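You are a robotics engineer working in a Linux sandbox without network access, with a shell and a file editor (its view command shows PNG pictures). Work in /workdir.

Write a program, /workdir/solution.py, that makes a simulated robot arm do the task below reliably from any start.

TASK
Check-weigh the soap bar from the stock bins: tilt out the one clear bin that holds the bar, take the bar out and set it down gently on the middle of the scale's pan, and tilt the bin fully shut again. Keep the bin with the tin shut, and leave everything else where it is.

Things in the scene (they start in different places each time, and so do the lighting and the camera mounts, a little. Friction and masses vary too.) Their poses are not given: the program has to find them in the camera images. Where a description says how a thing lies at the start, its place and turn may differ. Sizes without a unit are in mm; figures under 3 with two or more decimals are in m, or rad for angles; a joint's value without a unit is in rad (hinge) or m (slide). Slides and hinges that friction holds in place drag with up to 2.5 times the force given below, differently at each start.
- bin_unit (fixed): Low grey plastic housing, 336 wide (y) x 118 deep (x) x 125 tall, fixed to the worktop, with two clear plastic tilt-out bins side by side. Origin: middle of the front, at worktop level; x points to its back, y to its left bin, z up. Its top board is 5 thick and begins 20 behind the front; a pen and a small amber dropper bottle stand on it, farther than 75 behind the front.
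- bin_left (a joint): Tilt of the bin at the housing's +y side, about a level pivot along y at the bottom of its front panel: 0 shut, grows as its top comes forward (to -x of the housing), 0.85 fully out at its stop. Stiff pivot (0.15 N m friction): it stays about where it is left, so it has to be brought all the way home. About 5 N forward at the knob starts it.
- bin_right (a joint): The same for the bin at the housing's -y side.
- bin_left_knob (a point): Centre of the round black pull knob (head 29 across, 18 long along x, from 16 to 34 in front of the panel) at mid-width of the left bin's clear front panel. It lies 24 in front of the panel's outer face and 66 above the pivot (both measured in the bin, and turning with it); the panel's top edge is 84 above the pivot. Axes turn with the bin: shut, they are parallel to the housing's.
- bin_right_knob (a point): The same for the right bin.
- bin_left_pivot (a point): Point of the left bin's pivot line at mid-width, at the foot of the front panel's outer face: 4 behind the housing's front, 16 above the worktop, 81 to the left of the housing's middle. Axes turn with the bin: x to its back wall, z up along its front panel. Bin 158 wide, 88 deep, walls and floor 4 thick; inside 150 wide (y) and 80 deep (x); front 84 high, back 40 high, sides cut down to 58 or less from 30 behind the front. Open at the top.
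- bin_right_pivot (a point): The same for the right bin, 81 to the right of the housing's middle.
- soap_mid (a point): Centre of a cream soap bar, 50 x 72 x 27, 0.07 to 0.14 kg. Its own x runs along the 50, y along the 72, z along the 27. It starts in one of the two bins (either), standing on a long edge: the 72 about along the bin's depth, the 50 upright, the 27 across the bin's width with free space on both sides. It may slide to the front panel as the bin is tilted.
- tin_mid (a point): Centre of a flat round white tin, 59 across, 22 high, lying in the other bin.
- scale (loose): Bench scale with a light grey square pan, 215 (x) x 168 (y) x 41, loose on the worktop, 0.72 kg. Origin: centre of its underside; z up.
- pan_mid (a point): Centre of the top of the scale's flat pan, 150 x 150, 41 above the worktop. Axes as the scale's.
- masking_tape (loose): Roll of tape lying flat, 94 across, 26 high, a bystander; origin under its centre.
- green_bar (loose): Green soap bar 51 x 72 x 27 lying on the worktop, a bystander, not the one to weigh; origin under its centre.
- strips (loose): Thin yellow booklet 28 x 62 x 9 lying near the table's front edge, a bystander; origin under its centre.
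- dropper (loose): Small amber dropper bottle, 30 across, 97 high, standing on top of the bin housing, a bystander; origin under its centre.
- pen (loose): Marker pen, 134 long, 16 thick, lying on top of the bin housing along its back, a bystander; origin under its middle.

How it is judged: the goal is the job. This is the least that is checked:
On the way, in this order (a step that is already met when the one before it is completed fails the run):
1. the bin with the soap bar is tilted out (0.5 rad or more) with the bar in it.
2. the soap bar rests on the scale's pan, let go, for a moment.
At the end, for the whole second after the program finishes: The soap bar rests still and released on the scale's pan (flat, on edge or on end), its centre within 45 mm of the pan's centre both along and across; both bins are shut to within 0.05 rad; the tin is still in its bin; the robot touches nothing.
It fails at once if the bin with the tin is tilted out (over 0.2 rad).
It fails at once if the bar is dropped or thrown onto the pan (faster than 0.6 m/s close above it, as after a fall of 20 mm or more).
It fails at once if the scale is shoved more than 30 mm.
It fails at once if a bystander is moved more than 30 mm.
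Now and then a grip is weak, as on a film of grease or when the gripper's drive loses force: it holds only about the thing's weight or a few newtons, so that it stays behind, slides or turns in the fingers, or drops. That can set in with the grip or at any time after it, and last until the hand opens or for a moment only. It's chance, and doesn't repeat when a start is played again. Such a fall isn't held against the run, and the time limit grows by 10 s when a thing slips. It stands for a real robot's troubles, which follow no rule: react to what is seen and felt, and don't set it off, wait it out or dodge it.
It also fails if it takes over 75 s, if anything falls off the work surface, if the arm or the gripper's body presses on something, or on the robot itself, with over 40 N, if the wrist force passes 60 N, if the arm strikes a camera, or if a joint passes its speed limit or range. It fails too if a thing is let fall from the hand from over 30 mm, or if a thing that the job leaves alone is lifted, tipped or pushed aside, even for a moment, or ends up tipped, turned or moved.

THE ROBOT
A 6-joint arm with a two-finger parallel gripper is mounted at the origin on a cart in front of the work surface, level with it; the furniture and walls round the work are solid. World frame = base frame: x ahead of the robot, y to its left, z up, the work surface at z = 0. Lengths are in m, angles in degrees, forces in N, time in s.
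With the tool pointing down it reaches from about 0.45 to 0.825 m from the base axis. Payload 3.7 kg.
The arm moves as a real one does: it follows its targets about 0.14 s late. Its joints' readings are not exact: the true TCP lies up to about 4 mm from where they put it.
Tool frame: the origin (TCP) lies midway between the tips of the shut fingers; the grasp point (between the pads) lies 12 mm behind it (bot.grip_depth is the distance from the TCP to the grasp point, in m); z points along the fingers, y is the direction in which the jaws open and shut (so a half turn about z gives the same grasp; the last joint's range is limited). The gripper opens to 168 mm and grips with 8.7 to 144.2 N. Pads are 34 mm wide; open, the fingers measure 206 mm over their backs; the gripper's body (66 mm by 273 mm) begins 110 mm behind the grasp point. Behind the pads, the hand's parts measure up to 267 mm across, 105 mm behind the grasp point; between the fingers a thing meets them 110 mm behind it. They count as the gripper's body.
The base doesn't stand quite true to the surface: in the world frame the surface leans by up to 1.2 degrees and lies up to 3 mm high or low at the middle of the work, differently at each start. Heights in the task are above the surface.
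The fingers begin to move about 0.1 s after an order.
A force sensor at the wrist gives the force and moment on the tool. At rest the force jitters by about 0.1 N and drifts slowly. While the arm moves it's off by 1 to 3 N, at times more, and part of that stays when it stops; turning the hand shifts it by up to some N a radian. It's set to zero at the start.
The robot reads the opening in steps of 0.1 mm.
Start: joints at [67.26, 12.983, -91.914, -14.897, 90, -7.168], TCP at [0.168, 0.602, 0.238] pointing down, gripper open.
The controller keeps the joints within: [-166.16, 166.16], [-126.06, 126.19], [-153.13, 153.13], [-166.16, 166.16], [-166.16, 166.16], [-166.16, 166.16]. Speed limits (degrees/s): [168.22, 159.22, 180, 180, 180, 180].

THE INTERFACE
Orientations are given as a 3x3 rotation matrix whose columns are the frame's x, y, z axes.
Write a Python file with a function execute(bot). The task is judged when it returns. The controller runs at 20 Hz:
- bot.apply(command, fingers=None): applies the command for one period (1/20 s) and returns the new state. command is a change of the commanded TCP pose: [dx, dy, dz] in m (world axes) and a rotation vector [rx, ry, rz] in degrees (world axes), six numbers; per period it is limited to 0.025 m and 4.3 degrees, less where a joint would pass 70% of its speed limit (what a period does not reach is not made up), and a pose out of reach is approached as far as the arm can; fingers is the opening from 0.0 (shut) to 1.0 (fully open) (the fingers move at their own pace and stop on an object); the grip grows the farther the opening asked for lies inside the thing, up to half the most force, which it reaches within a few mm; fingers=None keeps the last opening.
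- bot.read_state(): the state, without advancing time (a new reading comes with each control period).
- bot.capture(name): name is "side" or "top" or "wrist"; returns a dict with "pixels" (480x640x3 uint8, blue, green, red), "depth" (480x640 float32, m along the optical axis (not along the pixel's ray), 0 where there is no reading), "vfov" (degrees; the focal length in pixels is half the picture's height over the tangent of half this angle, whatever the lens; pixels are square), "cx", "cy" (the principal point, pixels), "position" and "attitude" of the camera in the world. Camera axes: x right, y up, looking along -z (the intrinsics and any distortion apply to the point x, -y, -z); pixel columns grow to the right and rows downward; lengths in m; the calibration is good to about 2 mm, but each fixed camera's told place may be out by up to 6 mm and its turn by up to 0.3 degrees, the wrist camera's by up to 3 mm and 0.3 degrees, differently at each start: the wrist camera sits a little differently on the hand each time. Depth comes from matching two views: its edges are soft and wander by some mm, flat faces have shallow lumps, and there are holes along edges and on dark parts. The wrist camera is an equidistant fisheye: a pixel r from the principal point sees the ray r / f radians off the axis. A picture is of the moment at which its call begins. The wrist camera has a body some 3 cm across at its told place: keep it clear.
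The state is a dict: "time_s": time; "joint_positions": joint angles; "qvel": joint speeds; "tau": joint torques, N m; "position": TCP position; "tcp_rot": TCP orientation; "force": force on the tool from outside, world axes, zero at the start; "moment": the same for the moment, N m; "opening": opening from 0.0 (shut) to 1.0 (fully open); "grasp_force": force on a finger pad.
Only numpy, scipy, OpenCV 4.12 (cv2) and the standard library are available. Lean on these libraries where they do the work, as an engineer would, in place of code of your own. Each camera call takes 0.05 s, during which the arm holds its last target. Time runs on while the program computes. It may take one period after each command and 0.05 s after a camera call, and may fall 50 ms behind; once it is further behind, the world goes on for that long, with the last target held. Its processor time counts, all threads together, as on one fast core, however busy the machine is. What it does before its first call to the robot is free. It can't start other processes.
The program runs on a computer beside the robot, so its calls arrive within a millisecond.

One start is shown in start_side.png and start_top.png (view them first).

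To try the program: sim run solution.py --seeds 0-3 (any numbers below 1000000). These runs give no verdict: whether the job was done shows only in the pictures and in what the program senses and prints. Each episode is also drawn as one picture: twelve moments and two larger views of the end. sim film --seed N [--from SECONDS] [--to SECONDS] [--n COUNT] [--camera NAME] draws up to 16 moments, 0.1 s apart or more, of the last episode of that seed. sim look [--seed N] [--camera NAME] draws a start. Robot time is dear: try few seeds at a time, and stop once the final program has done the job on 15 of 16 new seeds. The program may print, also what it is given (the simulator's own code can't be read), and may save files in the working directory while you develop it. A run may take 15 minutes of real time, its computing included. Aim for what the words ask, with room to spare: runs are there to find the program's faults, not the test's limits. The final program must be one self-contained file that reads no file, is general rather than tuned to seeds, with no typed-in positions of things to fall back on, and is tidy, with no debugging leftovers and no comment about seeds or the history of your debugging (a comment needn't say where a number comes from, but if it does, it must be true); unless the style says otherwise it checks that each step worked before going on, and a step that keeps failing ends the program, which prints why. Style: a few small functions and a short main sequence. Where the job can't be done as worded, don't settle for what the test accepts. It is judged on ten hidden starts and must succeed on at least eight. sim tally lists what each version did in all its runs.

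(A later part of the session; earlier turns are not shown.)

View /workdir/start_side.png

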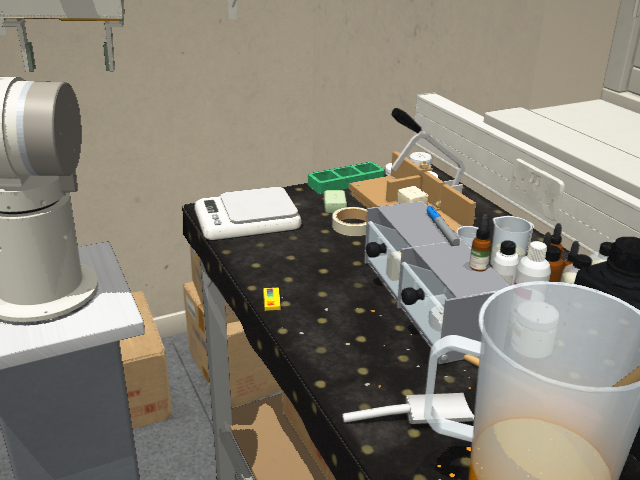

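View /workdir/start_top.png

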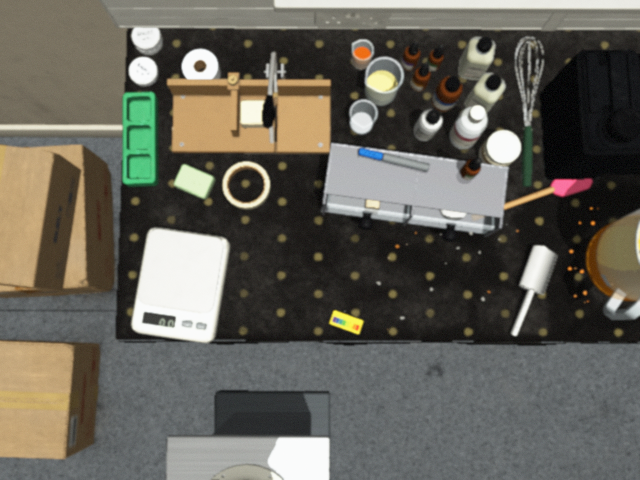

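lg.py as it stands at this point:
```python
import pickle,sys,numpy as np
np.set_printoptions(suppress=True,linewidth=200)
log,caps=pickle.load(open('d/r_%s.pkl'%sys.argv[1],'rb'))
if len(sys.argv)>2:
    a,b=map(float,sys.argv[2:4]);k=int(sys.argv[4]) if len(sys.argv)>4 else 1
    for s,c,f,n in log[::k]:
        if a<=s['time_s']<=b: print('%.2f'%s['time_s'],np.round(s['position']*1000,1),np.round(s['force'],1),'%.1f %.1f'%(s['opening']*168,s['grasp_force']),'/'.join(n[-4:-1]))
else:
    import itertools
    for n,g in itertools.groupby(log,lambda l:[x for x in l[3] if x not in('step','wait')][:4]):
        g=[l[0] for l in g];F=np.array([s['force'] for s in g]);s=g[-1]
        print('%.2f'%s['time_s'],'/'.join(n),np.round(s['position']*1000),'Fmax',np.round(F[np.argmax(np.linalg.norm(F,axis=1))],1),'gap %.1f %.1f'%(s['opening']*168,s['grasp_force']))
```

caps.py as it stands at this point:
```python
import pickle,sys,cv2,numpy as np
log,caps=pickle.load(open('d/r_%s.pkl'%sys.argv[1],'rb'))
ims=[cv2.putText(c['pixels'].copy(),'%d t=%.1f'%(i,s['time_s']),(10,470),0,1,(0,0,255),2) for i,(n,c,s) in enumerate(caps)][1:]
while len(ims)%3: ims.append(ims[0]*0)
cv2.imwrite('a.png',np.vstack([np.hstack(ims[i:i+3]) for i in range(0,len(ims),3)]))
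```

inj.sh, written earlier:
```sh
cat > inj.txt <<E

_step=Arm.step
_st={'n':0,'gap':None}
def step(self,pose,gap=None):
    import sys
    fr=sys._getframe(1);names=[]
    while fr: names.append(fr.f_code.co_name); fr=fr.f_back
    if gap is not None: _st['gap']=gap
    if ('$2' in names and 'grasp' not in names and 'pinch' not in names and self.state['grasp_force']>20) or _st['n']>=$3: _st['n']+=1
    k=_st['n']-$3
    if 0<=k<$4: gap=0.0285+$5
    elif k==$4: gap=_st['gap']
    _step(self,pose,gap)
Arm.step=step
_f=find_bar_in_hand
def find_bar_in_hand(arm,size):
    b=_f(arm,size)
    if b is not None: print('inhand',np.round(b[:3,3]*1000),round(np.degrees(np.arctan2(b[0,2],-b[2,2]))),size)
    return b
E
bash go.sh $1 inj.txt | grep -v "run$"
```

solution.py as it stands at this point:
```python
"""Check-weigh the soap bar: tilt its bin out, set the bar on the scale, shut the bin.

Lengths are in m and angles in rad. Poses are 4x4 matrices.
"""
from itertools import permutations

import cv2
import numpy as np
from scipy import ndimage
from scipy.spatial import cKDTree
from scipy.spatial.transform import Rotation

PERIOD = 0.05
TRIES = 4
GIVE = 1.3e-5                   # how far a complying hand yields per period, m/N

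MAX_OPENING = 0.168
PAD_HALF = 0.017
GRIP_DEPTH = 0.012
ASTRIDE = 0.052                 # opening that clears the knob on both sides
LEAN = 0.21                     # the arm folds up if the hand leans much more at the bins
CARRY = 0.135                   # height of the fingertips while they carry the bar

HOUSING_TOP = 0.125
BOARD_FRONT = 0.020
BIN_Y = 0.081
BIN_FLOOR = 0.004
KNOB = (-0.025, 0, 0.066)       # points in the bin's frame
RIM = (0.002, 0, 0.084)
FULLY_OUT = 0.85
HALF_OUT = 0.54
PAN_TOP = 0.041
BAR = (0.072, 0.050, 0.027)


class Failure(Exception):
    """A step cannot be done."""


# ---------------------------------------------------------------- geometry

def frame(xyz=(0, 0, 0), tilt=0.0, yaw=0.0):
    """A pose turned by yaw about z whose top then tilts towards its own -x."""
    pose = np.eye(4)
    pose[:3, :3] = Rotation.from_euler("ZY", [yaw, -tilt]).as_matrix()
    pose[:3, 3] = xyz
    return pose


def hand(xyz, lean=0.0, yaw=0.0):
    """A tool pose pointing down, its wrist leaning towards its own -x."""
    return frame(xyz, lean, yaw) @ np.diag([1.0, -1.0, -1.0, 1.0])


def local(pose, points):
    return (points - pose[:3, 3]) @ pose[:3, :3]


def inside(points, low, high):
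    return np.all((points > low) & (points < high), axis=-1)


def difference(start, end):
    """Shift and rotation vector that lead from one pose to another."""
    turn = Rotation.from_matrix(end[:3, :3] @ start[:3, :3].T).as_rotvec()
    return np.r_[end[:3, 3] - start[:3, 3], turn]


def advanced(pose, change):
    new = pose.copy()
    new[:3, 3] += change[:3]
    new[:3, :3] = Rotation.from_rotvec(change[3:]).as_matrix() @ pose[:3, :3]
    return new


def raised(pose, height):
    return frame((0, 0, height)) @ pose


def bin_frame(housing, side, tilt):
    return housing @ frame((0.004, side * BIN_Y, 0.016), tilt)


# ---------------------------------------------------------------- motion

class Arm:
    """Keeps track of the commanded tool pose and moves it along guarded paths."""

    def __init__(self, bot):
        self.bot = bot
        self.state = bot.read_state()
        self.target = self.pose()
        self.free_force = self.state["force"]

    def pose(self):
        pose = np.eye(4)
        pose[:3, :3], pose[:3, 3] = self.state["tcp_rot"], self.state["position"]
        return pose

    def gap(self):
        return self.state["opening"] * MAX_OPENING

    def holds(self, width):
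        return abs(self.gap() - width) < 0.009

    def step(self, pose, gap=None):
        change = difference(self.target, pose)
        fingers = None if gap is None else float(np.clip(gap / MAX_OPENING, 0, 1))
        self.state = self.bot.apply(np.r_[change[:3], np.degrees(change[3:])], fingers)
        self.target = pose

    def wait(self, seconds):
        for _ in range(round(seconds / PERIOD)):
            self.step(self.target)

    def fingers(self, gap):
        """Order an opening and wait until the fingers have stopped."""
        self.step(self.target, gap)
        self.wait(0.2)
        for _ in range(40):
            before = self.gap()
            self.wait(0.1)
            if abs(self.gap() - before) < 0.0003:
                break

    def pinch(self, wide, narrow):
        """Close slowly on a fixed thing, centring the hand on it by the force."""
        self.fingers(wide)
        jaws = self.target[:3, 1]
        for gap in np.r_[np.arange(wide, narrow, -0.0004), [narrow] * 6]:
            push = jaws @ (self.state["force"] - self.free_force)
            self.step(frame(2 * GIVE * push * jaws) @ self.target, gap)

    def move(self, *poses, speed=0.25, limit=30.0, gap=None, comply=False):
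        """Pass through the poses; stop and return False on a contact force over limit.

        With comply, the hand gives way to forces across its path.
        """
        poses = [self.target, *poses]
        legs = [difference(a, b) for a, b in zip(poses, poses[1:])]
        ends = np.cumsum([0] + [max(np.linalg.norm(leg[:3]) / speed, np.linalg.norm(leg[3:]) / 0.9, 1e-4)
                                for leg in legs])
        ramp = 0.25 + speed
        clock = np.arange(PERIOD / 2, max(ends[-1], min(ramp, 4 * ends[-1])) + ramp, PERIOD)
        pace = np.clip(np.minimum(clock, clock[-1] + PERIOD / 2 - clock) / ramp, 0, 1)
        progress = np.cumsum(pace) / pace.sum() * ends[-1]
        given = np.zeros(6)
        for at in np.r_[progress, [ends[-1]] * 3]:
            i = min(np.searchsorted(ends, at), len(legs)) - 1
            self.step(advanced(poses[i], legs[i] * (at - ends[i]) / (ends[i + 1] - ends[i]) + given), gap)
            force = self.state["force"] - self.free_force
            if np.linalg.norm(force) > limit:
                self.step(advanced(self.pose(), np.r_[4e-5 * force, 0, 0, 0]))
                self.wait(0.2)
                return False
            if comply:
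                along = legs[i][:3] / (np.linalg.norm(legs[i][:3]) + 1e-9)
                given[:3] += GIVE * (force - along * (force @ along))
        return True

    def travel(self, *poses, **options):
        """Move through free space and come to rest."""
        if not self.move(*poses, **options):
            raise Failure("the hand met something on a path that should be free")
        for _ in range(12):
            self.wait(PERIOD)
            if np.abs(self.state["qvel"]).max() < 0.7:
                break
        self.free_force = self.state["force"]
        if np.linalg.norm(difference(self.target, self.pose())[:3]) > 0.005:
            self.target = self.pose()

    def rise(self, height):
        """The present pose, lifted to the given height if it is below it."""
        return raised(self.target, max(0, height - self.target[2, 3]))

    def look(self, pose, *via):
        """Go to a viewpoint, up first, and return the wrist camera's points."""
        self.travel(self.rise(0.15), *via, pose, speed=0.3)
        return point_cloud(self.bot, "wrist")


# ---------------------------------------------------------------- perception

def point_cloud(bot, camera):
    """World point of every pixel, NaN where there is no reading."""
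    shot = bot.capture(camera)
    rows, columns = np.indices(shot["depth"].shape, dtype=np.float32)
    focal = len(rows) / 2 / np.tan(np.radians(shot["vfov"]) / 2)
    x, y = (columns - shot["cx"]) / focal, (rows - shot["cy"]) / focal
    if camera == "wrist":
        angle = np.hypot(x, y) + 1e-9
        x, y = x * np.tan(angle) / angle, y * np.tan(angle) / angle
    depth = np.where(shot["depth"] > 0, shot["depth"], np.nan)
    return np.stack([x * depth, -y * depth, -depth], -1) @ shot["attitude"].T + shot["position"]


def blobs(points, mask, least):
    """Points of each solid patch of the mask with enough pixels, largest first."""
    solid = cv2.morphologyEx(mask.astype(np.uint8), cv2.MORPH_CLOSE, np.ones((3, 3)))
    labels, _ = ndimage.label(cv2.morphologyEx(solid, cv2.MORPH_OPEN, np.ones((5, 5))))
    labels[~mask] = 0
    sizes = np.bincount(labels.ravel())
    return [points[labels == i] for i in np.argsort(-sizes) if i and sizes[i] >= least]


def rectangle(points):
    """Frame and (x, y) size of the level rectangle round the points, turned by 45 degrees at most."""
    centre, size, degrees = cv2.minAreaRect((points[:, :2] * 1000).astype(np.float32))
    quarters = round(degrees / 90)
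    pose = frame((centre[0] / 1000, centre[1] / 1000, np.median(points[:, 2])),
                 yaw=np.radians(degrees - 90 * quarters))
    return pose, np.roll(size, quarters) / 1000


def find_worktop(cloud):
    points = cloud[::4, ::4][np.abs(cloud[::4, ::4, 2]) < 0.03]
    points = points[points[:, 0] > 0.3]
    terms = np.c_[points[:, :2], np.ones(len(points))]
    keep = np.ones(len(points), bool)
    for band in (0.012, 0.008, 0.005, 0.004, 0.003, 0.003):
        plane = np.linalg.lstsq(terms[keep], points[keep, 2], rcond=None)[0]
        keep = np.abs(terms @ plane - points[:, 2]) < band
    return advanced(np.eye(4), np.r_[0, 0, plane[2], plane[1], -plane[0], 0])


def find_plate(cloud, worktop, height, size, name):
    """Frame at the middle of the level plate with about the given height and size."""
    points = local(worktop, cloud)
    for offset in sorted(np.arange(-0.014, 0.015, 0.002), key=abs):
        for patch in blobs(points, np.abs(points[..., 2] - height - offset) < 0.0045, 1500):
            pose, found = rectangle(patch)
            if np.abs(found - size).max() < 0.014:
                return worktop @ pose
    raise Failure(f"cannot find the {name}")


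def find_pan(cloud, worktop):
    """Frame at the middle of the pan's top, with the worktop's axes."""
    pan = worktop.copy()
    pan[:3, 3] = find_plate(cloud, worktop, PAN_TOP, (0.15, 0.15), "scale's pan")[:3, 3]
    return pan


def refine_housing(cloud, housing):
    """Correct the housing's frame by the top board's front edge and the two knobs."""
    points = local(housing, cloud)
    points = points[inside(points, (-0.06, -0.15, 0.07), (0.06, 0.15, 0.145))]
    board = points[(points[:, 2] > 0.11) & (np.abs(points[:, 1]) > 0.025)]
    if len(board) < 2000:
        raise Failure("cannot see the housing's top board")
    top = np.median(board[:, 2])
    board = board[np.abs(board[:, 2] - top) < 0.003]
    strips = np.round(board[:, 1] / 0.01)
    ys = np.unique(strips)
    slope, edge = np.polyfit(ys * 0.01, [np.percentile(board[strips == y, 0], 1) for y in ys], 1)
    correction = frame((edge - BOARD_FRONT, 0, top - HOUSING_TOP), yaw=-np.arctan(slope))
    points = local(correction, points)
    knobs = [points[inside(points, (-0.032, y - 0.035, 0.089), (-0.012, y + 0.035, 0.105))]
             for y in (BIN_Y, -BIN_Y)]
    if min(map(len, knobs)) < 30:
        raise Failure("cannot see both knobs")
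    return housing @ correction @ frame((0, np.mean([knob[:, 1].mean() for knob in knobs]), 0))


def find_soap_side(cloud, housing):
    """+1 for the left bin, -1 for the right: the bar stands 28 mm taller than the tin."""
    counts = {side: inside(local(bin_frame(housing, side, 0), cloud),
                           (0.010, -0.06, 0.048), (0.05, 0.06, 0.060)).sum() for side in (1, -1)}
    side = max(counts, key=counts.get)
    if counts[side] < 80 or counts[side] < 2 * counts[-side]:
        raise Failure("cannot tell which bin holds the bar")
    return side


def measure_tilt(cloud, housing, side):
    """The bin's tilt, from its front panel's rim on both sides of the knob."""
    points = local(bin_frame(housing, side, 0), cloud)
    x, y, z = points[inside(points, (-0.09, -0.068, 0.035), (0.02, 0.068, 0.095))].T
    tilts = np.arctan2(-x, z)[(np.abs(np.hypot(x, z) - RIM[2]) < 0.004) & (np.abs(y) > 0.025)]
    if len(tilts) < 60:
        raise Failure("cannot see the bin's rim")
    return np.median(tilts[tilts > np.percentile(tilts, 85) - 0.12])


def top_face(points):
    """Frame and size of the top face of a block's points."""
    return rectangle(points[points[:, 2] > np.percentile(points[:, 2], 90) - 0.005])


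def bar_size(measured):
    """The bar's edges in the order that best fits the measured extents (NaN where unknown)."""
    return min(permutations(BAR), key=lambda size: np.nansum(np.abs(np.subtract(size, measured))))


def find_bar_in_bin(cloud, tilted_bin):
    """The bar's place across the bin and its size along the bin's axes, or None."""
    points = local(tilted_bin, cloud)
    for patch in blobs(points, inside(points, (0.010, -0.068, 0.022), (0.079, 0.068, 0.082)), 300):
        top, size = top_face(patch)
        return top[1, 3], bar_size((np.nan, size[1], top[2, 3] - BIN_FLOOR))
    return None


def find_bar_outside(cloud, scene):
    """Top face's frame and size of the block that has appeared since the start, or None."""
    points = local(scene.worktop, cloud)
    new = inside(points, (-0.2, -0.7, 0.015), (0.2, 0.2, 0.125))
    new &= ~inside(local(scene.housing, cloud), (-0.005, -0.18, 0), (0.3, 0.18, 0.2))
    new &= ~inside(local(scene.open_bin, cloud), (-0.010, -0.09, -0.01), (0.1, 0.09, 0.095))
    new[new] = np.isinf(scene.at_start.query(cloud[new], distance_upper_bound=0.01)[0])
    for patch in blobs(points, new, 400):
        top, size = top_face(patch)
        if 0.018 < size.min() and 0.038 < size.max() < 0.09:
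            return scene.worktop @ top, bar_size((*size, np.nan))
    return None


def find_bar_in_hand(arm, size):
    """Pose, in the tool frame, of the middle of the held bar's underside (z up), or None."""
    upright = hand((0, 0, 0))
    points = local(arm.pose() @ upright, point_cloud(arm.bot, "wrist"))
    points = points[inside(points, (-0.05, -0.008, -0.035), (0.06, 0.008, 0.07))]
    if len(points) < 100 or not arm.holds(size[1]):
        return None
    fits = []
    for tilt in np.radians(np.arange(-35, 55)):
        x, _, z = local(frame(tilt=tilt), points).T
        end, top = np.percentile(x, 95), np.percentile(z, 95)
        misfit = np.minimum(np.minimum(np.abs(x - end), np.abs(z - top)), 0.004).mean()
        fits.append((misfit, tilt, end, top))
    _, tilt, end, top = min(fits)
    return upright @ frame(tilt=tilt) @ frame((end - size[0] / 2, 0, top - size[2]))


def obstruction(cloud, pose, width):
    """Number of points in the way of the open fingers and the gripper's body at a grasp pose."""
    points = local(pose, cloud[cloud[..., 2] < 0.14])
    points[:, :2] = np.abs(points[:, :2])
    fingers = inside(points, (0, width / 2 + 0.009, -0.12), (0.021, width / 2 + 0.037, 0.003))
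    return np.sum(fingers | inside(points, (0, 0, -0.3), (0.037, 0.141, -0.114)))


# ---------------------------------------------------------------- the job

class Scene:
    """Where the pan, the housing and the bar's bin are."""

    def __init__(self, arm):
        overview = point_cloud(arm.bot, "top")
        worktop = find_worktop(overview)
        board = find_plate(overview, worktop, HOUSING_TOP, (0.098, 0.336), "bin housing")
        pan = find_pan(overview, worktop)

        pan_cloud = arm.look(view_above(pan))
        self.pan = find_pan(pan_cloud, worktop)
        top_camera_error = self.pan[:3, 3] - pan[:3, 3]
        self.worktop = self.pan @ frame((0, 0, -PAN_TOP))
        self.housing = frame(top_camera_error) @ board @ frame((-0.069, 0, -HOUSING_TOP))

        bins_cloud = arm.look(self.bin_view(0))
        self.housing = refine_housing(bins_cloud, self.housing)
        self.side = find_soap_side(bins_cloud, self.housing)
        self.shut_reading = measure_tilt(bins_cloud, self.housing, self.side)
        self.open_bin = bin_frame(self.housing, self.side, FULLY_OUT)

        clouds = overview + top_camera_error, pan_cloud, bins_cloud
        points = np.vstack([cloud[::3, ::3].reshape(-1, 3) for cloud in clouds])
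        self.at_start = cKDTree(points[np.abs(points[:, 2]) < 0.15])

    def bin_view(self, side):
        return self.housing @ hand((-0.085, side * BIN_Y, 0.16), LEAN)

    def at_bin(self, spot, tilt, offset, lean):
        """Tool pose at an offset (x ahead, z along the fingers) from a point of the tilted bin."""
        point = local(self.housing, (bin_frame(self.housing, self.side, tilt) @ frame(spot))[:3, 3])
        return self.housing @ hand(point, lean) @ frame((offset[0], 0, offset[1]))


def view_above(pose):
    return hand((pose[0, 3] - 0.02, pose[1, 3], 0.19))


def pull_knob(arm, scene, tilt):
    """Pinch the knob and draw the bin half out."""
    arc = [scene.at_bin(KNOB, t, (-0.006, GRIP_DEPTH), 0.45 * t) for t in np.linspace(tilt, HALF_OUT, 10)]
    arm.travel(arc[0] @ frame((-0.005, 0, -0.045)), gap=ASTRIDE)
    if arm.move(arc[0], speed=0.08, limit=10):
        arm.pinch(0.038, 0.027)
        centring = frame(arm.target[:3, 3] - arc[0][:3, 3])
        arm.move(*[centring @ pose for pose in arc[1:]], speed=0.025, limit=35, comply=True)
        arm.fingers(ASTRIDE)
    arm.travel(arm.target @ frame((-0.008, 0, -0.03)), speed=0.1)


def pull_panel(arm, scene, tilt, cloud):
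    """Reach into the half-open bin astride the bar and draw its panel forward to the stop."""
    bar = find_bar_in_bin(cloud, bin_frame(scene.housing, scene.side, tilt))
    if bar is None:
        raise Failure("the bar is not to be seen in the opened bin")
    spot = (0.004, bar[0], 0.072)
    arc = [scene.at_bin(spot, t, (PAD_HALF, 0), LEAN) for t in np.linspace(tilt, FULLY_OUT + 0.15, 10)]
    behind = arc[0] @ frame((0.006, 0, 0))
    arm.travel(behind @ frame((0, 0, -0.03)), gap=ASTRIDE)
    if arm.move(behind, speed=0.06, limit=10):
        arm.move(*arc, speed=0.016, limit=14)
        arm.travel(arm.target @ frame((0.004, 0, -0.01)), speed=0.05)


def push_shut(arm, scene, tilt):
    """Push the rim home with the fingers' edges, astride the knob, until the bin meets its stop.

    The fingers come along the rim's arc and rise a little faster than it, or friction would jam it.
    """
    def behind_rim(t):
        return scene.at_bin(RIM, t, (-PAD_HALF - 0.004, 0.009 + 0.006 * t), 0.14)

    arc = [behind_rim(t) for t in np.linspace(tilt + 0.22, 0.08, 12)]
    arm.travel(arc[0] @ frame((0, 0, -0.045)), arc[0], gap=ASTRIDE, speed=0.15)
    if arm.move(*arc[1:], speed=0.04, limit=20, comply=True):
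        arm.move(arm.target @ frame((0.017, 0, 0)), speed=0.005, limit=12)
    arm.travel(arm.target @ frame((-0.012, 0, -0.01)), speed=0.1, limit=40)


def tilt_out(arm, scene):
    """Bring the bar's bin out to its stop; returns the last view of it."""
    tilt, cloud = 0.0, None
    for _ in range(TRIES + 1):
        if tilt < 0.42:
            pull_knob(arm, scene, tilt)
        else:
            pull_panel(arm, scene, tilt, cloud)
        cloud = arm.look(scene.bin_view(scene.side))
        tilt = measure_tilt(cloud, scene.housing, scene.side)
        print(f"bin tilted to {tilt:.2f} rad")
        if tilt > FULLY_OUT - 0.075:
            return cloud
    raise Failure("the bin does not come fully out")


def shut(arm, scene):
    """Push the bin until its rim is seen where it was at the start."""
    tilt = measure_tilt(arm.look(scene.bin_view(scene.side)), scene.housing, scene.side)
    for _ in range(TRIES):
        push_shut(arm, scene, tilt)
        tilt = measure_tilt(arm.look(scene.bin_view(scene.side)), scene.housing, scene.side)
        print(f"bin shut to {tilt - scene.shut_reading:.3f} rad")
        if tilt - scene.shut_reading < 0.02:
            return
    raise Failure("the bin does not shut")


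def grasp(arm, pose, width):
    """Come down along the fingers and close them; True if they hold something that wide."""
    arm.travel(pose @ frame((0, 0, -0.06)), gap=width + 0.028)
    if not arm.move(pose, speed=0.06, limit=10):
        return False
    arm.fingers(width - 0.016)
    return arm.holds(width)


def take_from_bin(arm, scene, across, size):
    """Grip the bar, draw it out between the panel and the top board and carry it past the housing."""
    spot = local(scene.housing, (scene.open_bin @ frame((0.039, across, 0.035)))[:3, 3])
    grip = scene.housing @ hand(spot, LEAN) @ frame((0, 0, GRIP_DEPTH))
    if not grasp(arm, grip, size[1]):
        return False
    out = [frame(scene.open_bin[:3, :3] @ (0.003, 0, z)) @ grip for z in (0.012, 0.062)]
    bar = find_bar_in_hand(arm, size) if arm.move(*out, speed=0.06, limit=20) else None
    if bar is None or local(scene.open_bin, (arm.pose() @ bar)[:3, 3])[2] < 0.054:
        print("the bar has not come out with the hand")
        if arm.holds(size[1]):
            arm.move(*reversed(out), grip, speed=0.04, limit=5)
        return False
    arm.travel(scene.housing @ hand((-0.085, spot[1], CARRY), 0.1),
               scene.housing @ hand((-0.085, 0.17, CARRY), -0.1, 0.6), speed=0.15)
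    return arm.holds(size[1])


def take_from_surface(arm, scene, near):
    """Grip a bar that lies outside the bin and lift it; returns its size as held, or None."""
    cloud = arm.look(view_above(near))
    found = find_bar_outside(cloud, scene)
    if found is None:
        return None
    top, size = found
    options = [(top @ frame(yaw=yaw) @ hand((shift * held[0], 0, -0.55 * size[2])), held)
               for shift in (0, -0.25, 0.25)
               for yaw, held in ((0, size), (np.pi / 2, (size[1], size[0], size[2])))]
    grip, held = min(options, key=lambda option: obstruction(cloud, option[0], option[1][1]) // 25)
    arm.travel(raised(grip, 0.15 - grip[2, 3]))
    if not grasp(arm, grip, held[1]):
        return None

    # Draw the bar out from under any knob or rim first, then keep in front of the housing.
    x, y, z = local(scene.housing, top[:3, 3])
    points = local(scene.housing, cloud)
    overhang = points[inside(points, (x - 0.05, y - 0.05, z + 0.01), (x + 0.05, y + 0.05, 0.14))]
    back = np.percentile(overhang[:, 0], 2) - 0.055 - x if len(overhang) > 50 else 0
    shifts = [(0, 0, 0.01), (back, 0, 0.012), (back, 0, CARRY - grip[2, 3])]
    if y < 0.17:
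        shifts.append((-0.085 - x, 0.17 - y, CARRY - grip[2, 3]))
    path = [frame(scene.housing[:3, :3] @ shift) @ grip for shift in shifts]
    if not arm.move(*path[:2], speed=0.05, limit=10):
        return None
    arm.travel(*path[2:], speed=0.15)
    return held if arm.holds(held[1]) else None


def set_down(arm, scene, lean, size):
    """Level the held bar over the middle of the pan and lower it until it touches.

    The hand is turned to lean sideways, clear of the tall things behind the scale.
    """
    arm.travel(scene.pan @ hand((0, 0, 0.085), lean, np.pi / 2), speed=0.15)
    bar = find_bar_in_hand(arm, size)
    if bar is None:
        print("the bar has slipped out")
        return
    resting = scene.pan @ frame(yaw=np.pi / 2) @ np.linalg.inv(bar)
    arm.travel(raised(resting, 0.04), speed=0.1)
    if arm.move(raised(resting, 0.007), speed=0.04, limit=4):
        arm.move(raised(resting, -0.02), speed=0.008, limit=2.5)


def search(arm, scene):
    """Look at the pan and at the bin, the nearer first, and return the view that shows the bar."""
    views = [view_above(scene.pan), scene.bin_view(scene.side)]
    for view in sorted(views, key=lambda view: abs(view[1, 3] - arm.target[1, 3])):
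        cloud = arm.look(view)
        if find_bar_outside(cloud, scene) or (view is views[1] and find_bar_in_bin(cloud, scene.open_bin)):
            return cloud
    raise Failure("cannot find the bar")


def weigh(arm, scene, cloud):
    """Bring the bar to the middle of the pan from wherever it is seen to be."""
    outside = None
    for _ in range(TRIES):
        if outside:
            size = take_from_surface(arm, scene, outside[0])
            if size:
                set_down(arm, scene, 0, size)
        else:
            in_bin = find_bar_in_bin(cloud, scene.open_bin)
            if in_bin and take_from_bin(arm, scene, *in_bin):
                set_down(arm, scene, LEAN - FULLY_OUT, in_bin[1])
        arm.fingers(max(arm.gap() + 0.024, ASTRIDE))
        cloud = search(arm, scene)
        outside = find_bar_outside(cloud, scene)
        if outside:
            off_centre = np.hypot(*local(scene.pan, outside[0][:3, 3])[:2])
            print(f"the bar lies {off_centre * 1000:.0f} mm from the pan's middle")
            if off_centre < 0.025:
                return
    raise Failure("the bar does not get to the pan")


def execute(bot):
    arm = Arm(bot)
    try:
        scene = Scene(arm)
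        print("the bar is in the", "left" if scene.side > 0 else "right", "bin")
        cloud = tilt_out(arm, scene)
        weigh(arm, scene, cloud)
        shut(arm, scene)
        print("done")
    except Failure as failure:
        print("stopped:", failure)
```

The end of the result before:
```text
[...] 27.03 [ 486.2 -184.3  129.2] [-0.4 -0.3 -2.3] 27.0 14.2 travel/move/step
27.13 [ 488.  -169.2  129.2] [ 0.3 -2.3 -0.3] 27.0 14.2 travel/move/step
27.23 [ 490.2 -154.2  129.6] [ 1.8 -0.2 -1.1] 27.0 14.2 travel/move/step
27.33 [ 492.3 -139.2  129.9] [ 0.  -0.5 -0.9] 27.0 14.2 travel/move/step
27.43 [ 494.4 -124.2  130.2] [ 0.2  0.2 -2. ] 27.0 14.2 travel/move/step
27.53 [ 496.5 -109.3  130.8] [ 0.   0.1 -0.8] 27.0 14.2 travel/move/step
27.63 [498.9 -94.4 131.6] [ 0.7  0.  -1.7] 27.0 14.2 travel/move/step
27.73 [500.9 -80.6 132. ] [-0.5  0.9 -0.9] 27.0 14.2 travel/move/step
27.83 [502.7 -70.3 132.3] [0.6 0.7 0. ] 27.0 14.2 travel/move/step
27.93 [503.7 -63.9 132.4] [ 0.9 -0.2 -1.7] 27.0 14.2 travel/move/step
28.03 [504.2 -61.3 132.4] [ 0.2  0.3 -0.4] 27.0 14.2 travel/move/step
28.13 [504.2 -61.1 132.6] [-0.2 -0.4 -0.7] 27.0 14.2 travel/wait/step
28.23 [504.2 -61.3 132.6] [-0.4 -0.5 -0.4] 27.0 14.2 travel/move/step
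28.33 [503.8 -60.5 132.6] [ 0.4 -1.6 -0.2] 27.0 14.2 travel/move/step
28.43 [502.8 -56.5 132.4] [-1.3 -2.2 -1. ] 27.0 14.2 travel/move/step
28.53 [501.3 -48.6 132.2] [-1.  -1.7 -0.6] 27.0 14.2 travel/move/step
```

```bash
cd /workdir; cat edh.py - > ed7.py <<'E'
rep('''    arm.travel(scene.housing @ hand((-0.085, spot[1], CARRY), 0.1),
''','''    arm.travel(scene.housing @ hand((-0.055, spot[1], CARRY), LEAN),
               scene.housing @ hand((-0.085, spot[1], CARRY), 0.1),
''')
rep('''    if bar is None:
        print("the bar has slipped out")
        return
    resting = scene.pan @ frame(yaw=np.pi / 2) @ np.linalg.inv(bar)
''','''    if not arm.holds(size[1]):
        print("the bar has slipped out")
        return
    if bar is None:
        arm.move(raised(arm.target, -0.085), speed=0.015, limit=2.5)
        return
    resting = scene.pan @ frame(yaw=np.pi / 2) @ np.linalg.inv(bar)
''')
open('solution.py','w').write(s)
E
python3 ed7.py; sed -i "s/self.state\['grasp_force'\]>20/self.gap()<0.028/" inj.sh
bash inj.sh 7 take_from_bin 62 10 0.002; bash inj.sh 11 take_from_bin 42 10 0.002;  bash inj.sh 12 set_down 24 10 0.002; bash inj.sh 13 take_from_bin 33 10 0.002
```

```text
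seed 7: stopped at 34.76 s: the force at the wrist passed 60 N (34.76 s, 0.31 s of it while the program computed)
  peaks (forces smoothed over 0.04 s; joint_speed as a share of its limit): {'wrist_N': 63.66, 'joint_speed': 0.38}
  printed:
    the bar is in the right bin
    bin tilted to 0.51 rad
    bin tilted to 0.81 rad
    inhand [18.  0. 10.] -36 (0.072, 0.027, 0.05)
    the bar lies 272 mm from the pan's middle
    tag 33143 min q3 -137.2
seed 7 drawn, picture: /workdir/pics/film_32_7.png
seed 11: ran (62.33 s, 0.53 s of it while the program computed)
  peaks (forces smoothed over 0.04 s; joint_speed as a share of its limit): {'wrist_N': 21.8, 'joint_speed': 0.35}
  printed:
    the bar is in the left bin
    bin tilted to 0.53 rad
    bin tilted to 0.81 rad
    inhand [18.  0. 12.] -36 (0.072, 0.027, 0.05)
    the bar lies 211 mm from the pan's middle
    inhand [-1.  0. 24.] 1 (0.072, 0.027, 0.05)
    the bar lies 6 mm from the pan's middle
    bin shut to 0.004 rad
    done
    tag 17515 min q3 -150.8
seed 11 drawn, picture: /workdir/pics/film_33_11.png
seed 12: ran (65.66 s, 0.51 s of it while the program computed)
  peaks (forces smoothed over 0.04 s; joint_speed as a share of its limit): {'wrist_N': 18.19, 'joint_speed': 0.33}
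  printed:
    the bar is in the left bin
    bin tilted to 0.51 rad
    bin tilted to 0.81 rad
    inhand [18.  0. 12.] -36 (0.072, 0.027, 0.05)
    the bar has slipped out
    the bar lies 128 mm from the pan's middle
    inhand [15.  0. 31.] -10 (0.05, 0.027, 0.072)
    the bar lies 9 mm from the pan's middle
    bin shut to 0.001 rad
    done
    tag 75061 min q3 -138.6
seed 12 drawn, picture: /workdir/pics/film_34_12.png
seed 13: ran (69.08 s, 0.53 s of it while the program computed)
  peaks (forces smoothed over 0.04 s; joint_speed as a share of its limit): {'wrist_N': 18.61, 'joint_speed': 0.35}
  printed:
    the bar is in the right bin
    bin tilted to 0.50 rad
    bin tilted to 0.81 rad
    inhand [18.  0. 12.] -36 (0.072, 0.027, 0.05)
    the bar has not come out with the hand
    inhand [18.  0. 13.] -36 (0.072, 0.027, 0.05)
    inhand [18.  0. 13.] -36 (0.072, 0.027, 0.05)
    the bar lies 1 mm from the pan's middle
    bin shut to -0.000 rad
    done
    tag 18203 min q3 -132.2
seed 13 drawn, picture: /workdir/pics/film_35_13.png
```

```bash
cd /workdir; python3 lg.py 33143 | tail -8; python3 lg.py 33143 33.8 35 1; python3 lg.py 18203 | sed -n 21,52p; python3 lg.py 75061 | sed -n 24,52p; python3 caps.py 33143
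```

View /workdir/pics/film_32_7.png

View /workdir/a.png

```text
28.17 weigh/take_from_bin/travel/move [504. -61. 133.] Fmax [-2.  -2.7 -1.4] gap 11.0 0.0
28.22 weigh/take_from_bin/travel [504. -61. 133.] Fmax [-0.3 -0.2  0.2] gap 11.0 0.0
28.87 weigh/fingers [504. -61. 133.] Fmax [-0.4 -0.4  0.2] gap 52.0 0.0
30.42 weigh/search/look/travel [446. 123. 191.] Fmax [ 1.7 -3.2  1.4] gap 52.0 0.0
32.22 weigh/take_from_surface/look/travel [ 529. -135.  190.] Fmax [-0.1 -2.5  0.4] gap 52.0 0.0
33.81 weigh/take_from_surface/travel/move [ 534. -146.  150.] Fmax [ 0.9 -0.4 -1.2] gap 52.0 0.0
33.91 weigh/take_from_surface/travel [ 534. -146.  150.] Fmax [-0.3 -0.3  0.2] gap 52.0 0.0
34.71 weigh/take_from_surface/grasp/travel [ 532. -146.   95.] Fmax [-0.7 -0.4  1.4] gap 55.0 0.0
33.81 [ 533.9 -145.9  150.5] [-0.3 -0.5  0.3] 52.0 0.0 travel/move/step
33.86 [ 534.  -145.9  150.5] [-0.3 -0.3  0.2] 52.0 0.0 travel/wait/step
33.91 [ 534.  -145.9  150.4] [-0.1 -0.2  0. ] 52.0 0.0 travel/wait/step
33.96 [ 533.9 -145.9  150.4] [-0.1 -0.4  0. ] 52.0 0.0 travel/move/step
34.01 [ 534.  -145.9  150.4] [-0.1 -0.3  0.1] 52.0 0.0 travel/move/step
34.06 [ 534.1 -145.9  150.3] [-0.1 -0.3  0.2] 53.8 0.0 travel/move/step
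34.11 [ 534.2 -146.   149.7] [-0.6 -0.1  1.4] 54.6 0.0 travel/move/step
34.16 [ 534.3 -146.1  148.5] [-0.4 -0.3  1.3] 54.9 0.0 travel/move/step
34.21 [ 534.3 -146.1  146.5] [-0.6 -0.4  1.2] 54.9 0.0 travel/move/step
34.26 [ 534.2 -146.1  143.7] [-0.7 -0.4  1.4] 55.0 0.0 travel/move/step
34.31 [ 534.1 -146.2  140.1] [-0.3 -0.1  0. ] 55.0 0.0 travel/move/step
34.36 [ 533.9 -146.2  135.7] [ 0.1 -0.6  0.8] 55.0 0.0 travel/move/step
34.41 [ 533.8 -146.3  130.8] [0.2 0.3 0.5] 55.0 0.0 travel/move/step
34.46 [ 533.7 -146.3  125.2] [ 0. -1.  0.] 55.0 0.0 travel/move/step
34.51 [ 533.6 -146.4  119.2] [ 0.2 -0.1  1. ] 55.0 0.0 travel/move/step
34.56 [ 533.3 -146.4  112.7] [-0.3  0.5  0.4] 55.0 0.0 travel/move/step
34.61 [ 532.9 -146.4  106.3] [-0.4 -0.   0.1] 55.0 0.0 travel/move/step
34.66 [ 532.5 -146.3  100.3] [-0.  -0.6 -0.7] 55.0 0.0 travel/move/step
34.71 [ 532.2 -146.3   95. ] [ 1.   0.3 -0.7] 55.0 0.0 travel/move/step
21.07 tilt_out/look/travel/move [ 484. -315.  159.] Fmax [5.  0.7 1.3] gap 52.0 0.0
21.12 tilt_out/look/travel [ 484. -314.  158.] Fmax [ 0.5  0.2 -0.1] gap 52.0 0.0
22.37 weigh/take_from_bin/grasp/travel [ 562. -311.  113.] Fmax [ 2.5  0.6 -0.9] gap 55.0 0.0
23.82 weigh/take_from_bin/grasp/move [ 575. -312.   54.] Fmax [ 0.8  1.4 -1. ] gap 55.0 0.0
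24.27 weigh/take_from_bin/grasp/fingers [ 575. -312.   55.] Fmax [ 0.4  0.2 -0.1] gap 26.8 72.1
25.77 weigh/take_from_bin/move [ 531. -307.   98.] Fmax [ 0.6  0.3 -2.7] gap 26.8 72.1
28.42 weigh/take_from_bin/travel/move [517. -66. 134.] Fmax [-0.7  1.7  2.2] gap 11.0 0.0
28.47 weigh/take_from_bin/travel [517. -66. 134.] Fmax [ 0.2  0.  -0.2] gap 11.0 0.0
29.12 weigh/fingers [517. -66. 135.] Fmax [ 0.6  0.1 -0.2] gap 52.0 0.0
33.27 weigh/search/look/travel [ 484. -313.  159.] Fmax [2.  0.1 3.4] gap 52.0 0.0
34.62 weigh/take_from_bin/grasp/travel [ 563. -306.  113.] Fmax [3.  0.2 0.2] gap 55.0 0.0
36.08 weigh/take_from_bin/grasp/move [ 575. -307.   54.] Fmax [0.8 1.1 0.9] gap 55.0 0.0
36.52 weigh/take_from_bin/grasp/fingers [ 576. -307.   55.] Fmax [ 1.   0.5 -0.2] gap 26.8 72.1
38.02 weigh/take_from_bin/move [ 532. -302.   98.] Fmax [ 1.3  1.2 -1.6] gap 11.0 0.0
38.73 weigh/fingers [ 532. -301.   98.] Fmax [ 0.8  0.5 -0.3] gap 52.0 0.0
40.02 weigh/search/look/travel [ 484. -314.  158.] Fmax [2.8 1.7 0.1] gap 52.0 0.0
41.38 weigh/take_from_bin/grasp/travel [ 563. -306.  113.] Fmax [ 3.3  0.8 -0. ] gap 55.0 0.0
42.83 weigh/take_from_bin/grasp/move [ 575. -308.   54.] Fmax [1.4 0.6 0.4] gap 55.0 0.0
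43.28 weigh/take_from_bin/grasp/fingers [ 575. -308.   55.] Fmax [ 1.2  0.4 -0.4] gap 26.8 72.1
44.78 weigh/take_from_bin/move [ 532. -302.   98.] Fmax [ 0.1  1.  -2. ] gap 26.8 72.1
47.38 weigh/take_from_bin/travel/move [517. -66. 134.] Fmax [ 2.3  2.4 -2.7] gap 26.8 72.1
47.43 weigh/take_from_bin/travel [517. -66. 134.] Fmax [ 0.5  0.4 -0.6] gap 26.8 72.1
49.53 weigh/set_down/travel/move [517. 165. 126.] Fmax [ 0.4  2.7 -1.2] gap 26.8 72.1
49.58 weigh/set_down/travel [517. 165. 126.] Fmax [ 0.3  0.3 -0.9] gap 26.8 72.1
50.48 weigh/set_down/travel/move [517. 159. 102.] Fmax [ 1.9 -0.  -0.8] gap 26.8 72.1
50.53 weigh/set_down/travel [517. 159. 102.] Fmax [ 0.3  0.2 -0.9] gap 26.8 72.1
53.23 weigh/set_down/move [517. 159.  62.] Fmax [-0.7  0.5  7.5] gap 26.8 72.1
53.78 weigh/fingers [517. 159.  63.] Fmax [ 0.1  0.2 -1.1] gap 52.0 0.0
56.73 weigh/search/look/travel [497. 166. 191.] Fmax [0.6 2.  4. ] gap 52.0 0.0
59.19 shut/look/travel/move [ 483. -313.  158.] Fmax [1.2 2.7 3. ] gap 52.0 0.0
59.24 shut/look/travel [ 484. -313.  159.] Fmax [0.3 0.2 0.1] gap 52.0 0.0
60.64 shut/push_shut/travel/move [ 481. -313.   41.] Fmax [ 1.6  1.  -1.5] gap 52.0 0.0
23.82 weigh/take_from_bin/grasp/move [ 585. -192.   59.] Fmax [-1.3  0.6  1. ] gap 55.0 0.0
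24.27 weigh/take_from_bin/grasp/fingers [ 585. -193.   59.] Fmax [ 0.3  0.6 -0.2] gap 26.8 72.1
25.77 weigh/take_from_bin/move [ 541. -185.  101.] Fmax [-0.   1.4 -2. ] gap 26.8 72.1
27.52 weigh/take_from_bin/travel/move [506. -99. 135.] Fmax [ 1.3 -0.2 -2.9] gap 26.8 72.1
27.62 weigh/take_from_bin/travel [506. -99. 135.] Fmax [-0.7  0.  -1.4] gap 26.8 72.1
29.92 weigh/set_down/travel/move [460. 158. 122.] Fmax [ 0.1  1.6 -2.4] gap 11.0 0.0
29.97 weigh/set_down/travel [460. 158. 122.] Fmax [-0.1 -0.4  0.7] gap 11.0 0.0
30.67 weigh/fingers [460. 158. 122.] Fmax [-0.7 -0.2 -0. ] gap 52.0 0.0
33.42 weigh/search/look/travel [441. 158. 191.] Fmax [0. 2. 2.] gap 52.0 0.0
34.92 weigh/take_from_surface/look/travel [472.  34. 190.] Fmax [1.1 3.  0.4] gap 52.0 0.0
37.62 weigh/take_from_surface/travel/move [493.  31. 151.] Fmax [-0.3  1.2  1.8] gap 52.0 0.0
37.77 weigh/take_from_surface/travel [493.  31. 151.] Fmax [-0.4 -0.   0.6] gap 52.0 0.0
38.98 weigh/take_from_surface/grasp/travel [492.  32. 101.] Fmax [-1.   0.4  1.1] gap 55.0 0.0
40.42 weigh/take_from_surface/grasp/move [492.  31.  41.] Fmax [-0.6 -0.6  1.6] gap 55.0 0.0
40.88 weigh/take_from_surface/grasp/fingers [493.  31.  41.] Fmax [ 0.8 -0.3 -0.8] gap 26.8 71.8
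41.62 weigh/take_from_surface/move [493.  31.  53.] Fmax [-0.9 -0.7 -1.5] gap 26.8 71.8
42.73 weigh/take_from_surface/travel/move [491.  32. 136.] Fmax [ 0.4  0.9 -3.4] gap 26.8 71.8
42.83 weigh/take_from_surface/travel [491.  32. 135.] Fmax [-1.   0.  -1.3] gap 26.8 71.8
44.23 weigh/set_down/travel/move [459. 158. 121.] Fmax [-1.  -2.8 -0.1] gap 26.8 71.8
44.33 weigh/set_down/travel [459. 158. 121.] Fmax [-0.6  0.  -1.2] gap 26.8 71.8
45.23 weigh/set_down/travel/move [460. 150. 110.] Fmax [-0.1  1.  -1.7] gap 26.8 71.8
45.33 weigh/set_down/travel [461. 149. 110.] Fmax [-0.9 -0.1 -0.8] gap 26.8 71.8
50.38 weigh/set_down/move [461. 149.  50.] Fmax [-0.3  0.3 -1.8] gap 26.8 71.8
50.92 weigh/fingers [461. 149.  50.] Fmax [-0.5  0.5 -1.2] gap 52.0 0.0
53.83 weigh/search/look/travel [441. 158. 191.] Fmax [0.1 0.4 5.4] gap 52.0 0.0
55.84 shut/look/travel/move [ 492. -185.  160.] Fmax [ 0.1 -2.5 -1.8] gap 52.0 0.0
55.89 shut/look/travel [ 492. -185.  160.] Fmax [-0.4  0.4  0.1] gap 52.0 0.0
57.29 shut/push_shut/travel/move [ 492. -186.   42.] Fmax [-2.6 -1.4 -0.4] gap 52.0 0.0
57.39 shut/push_shut/travel [ 493. -187.   43.] Fmax [-0.1  0.3  0.4] gap 52.0 0.0
```

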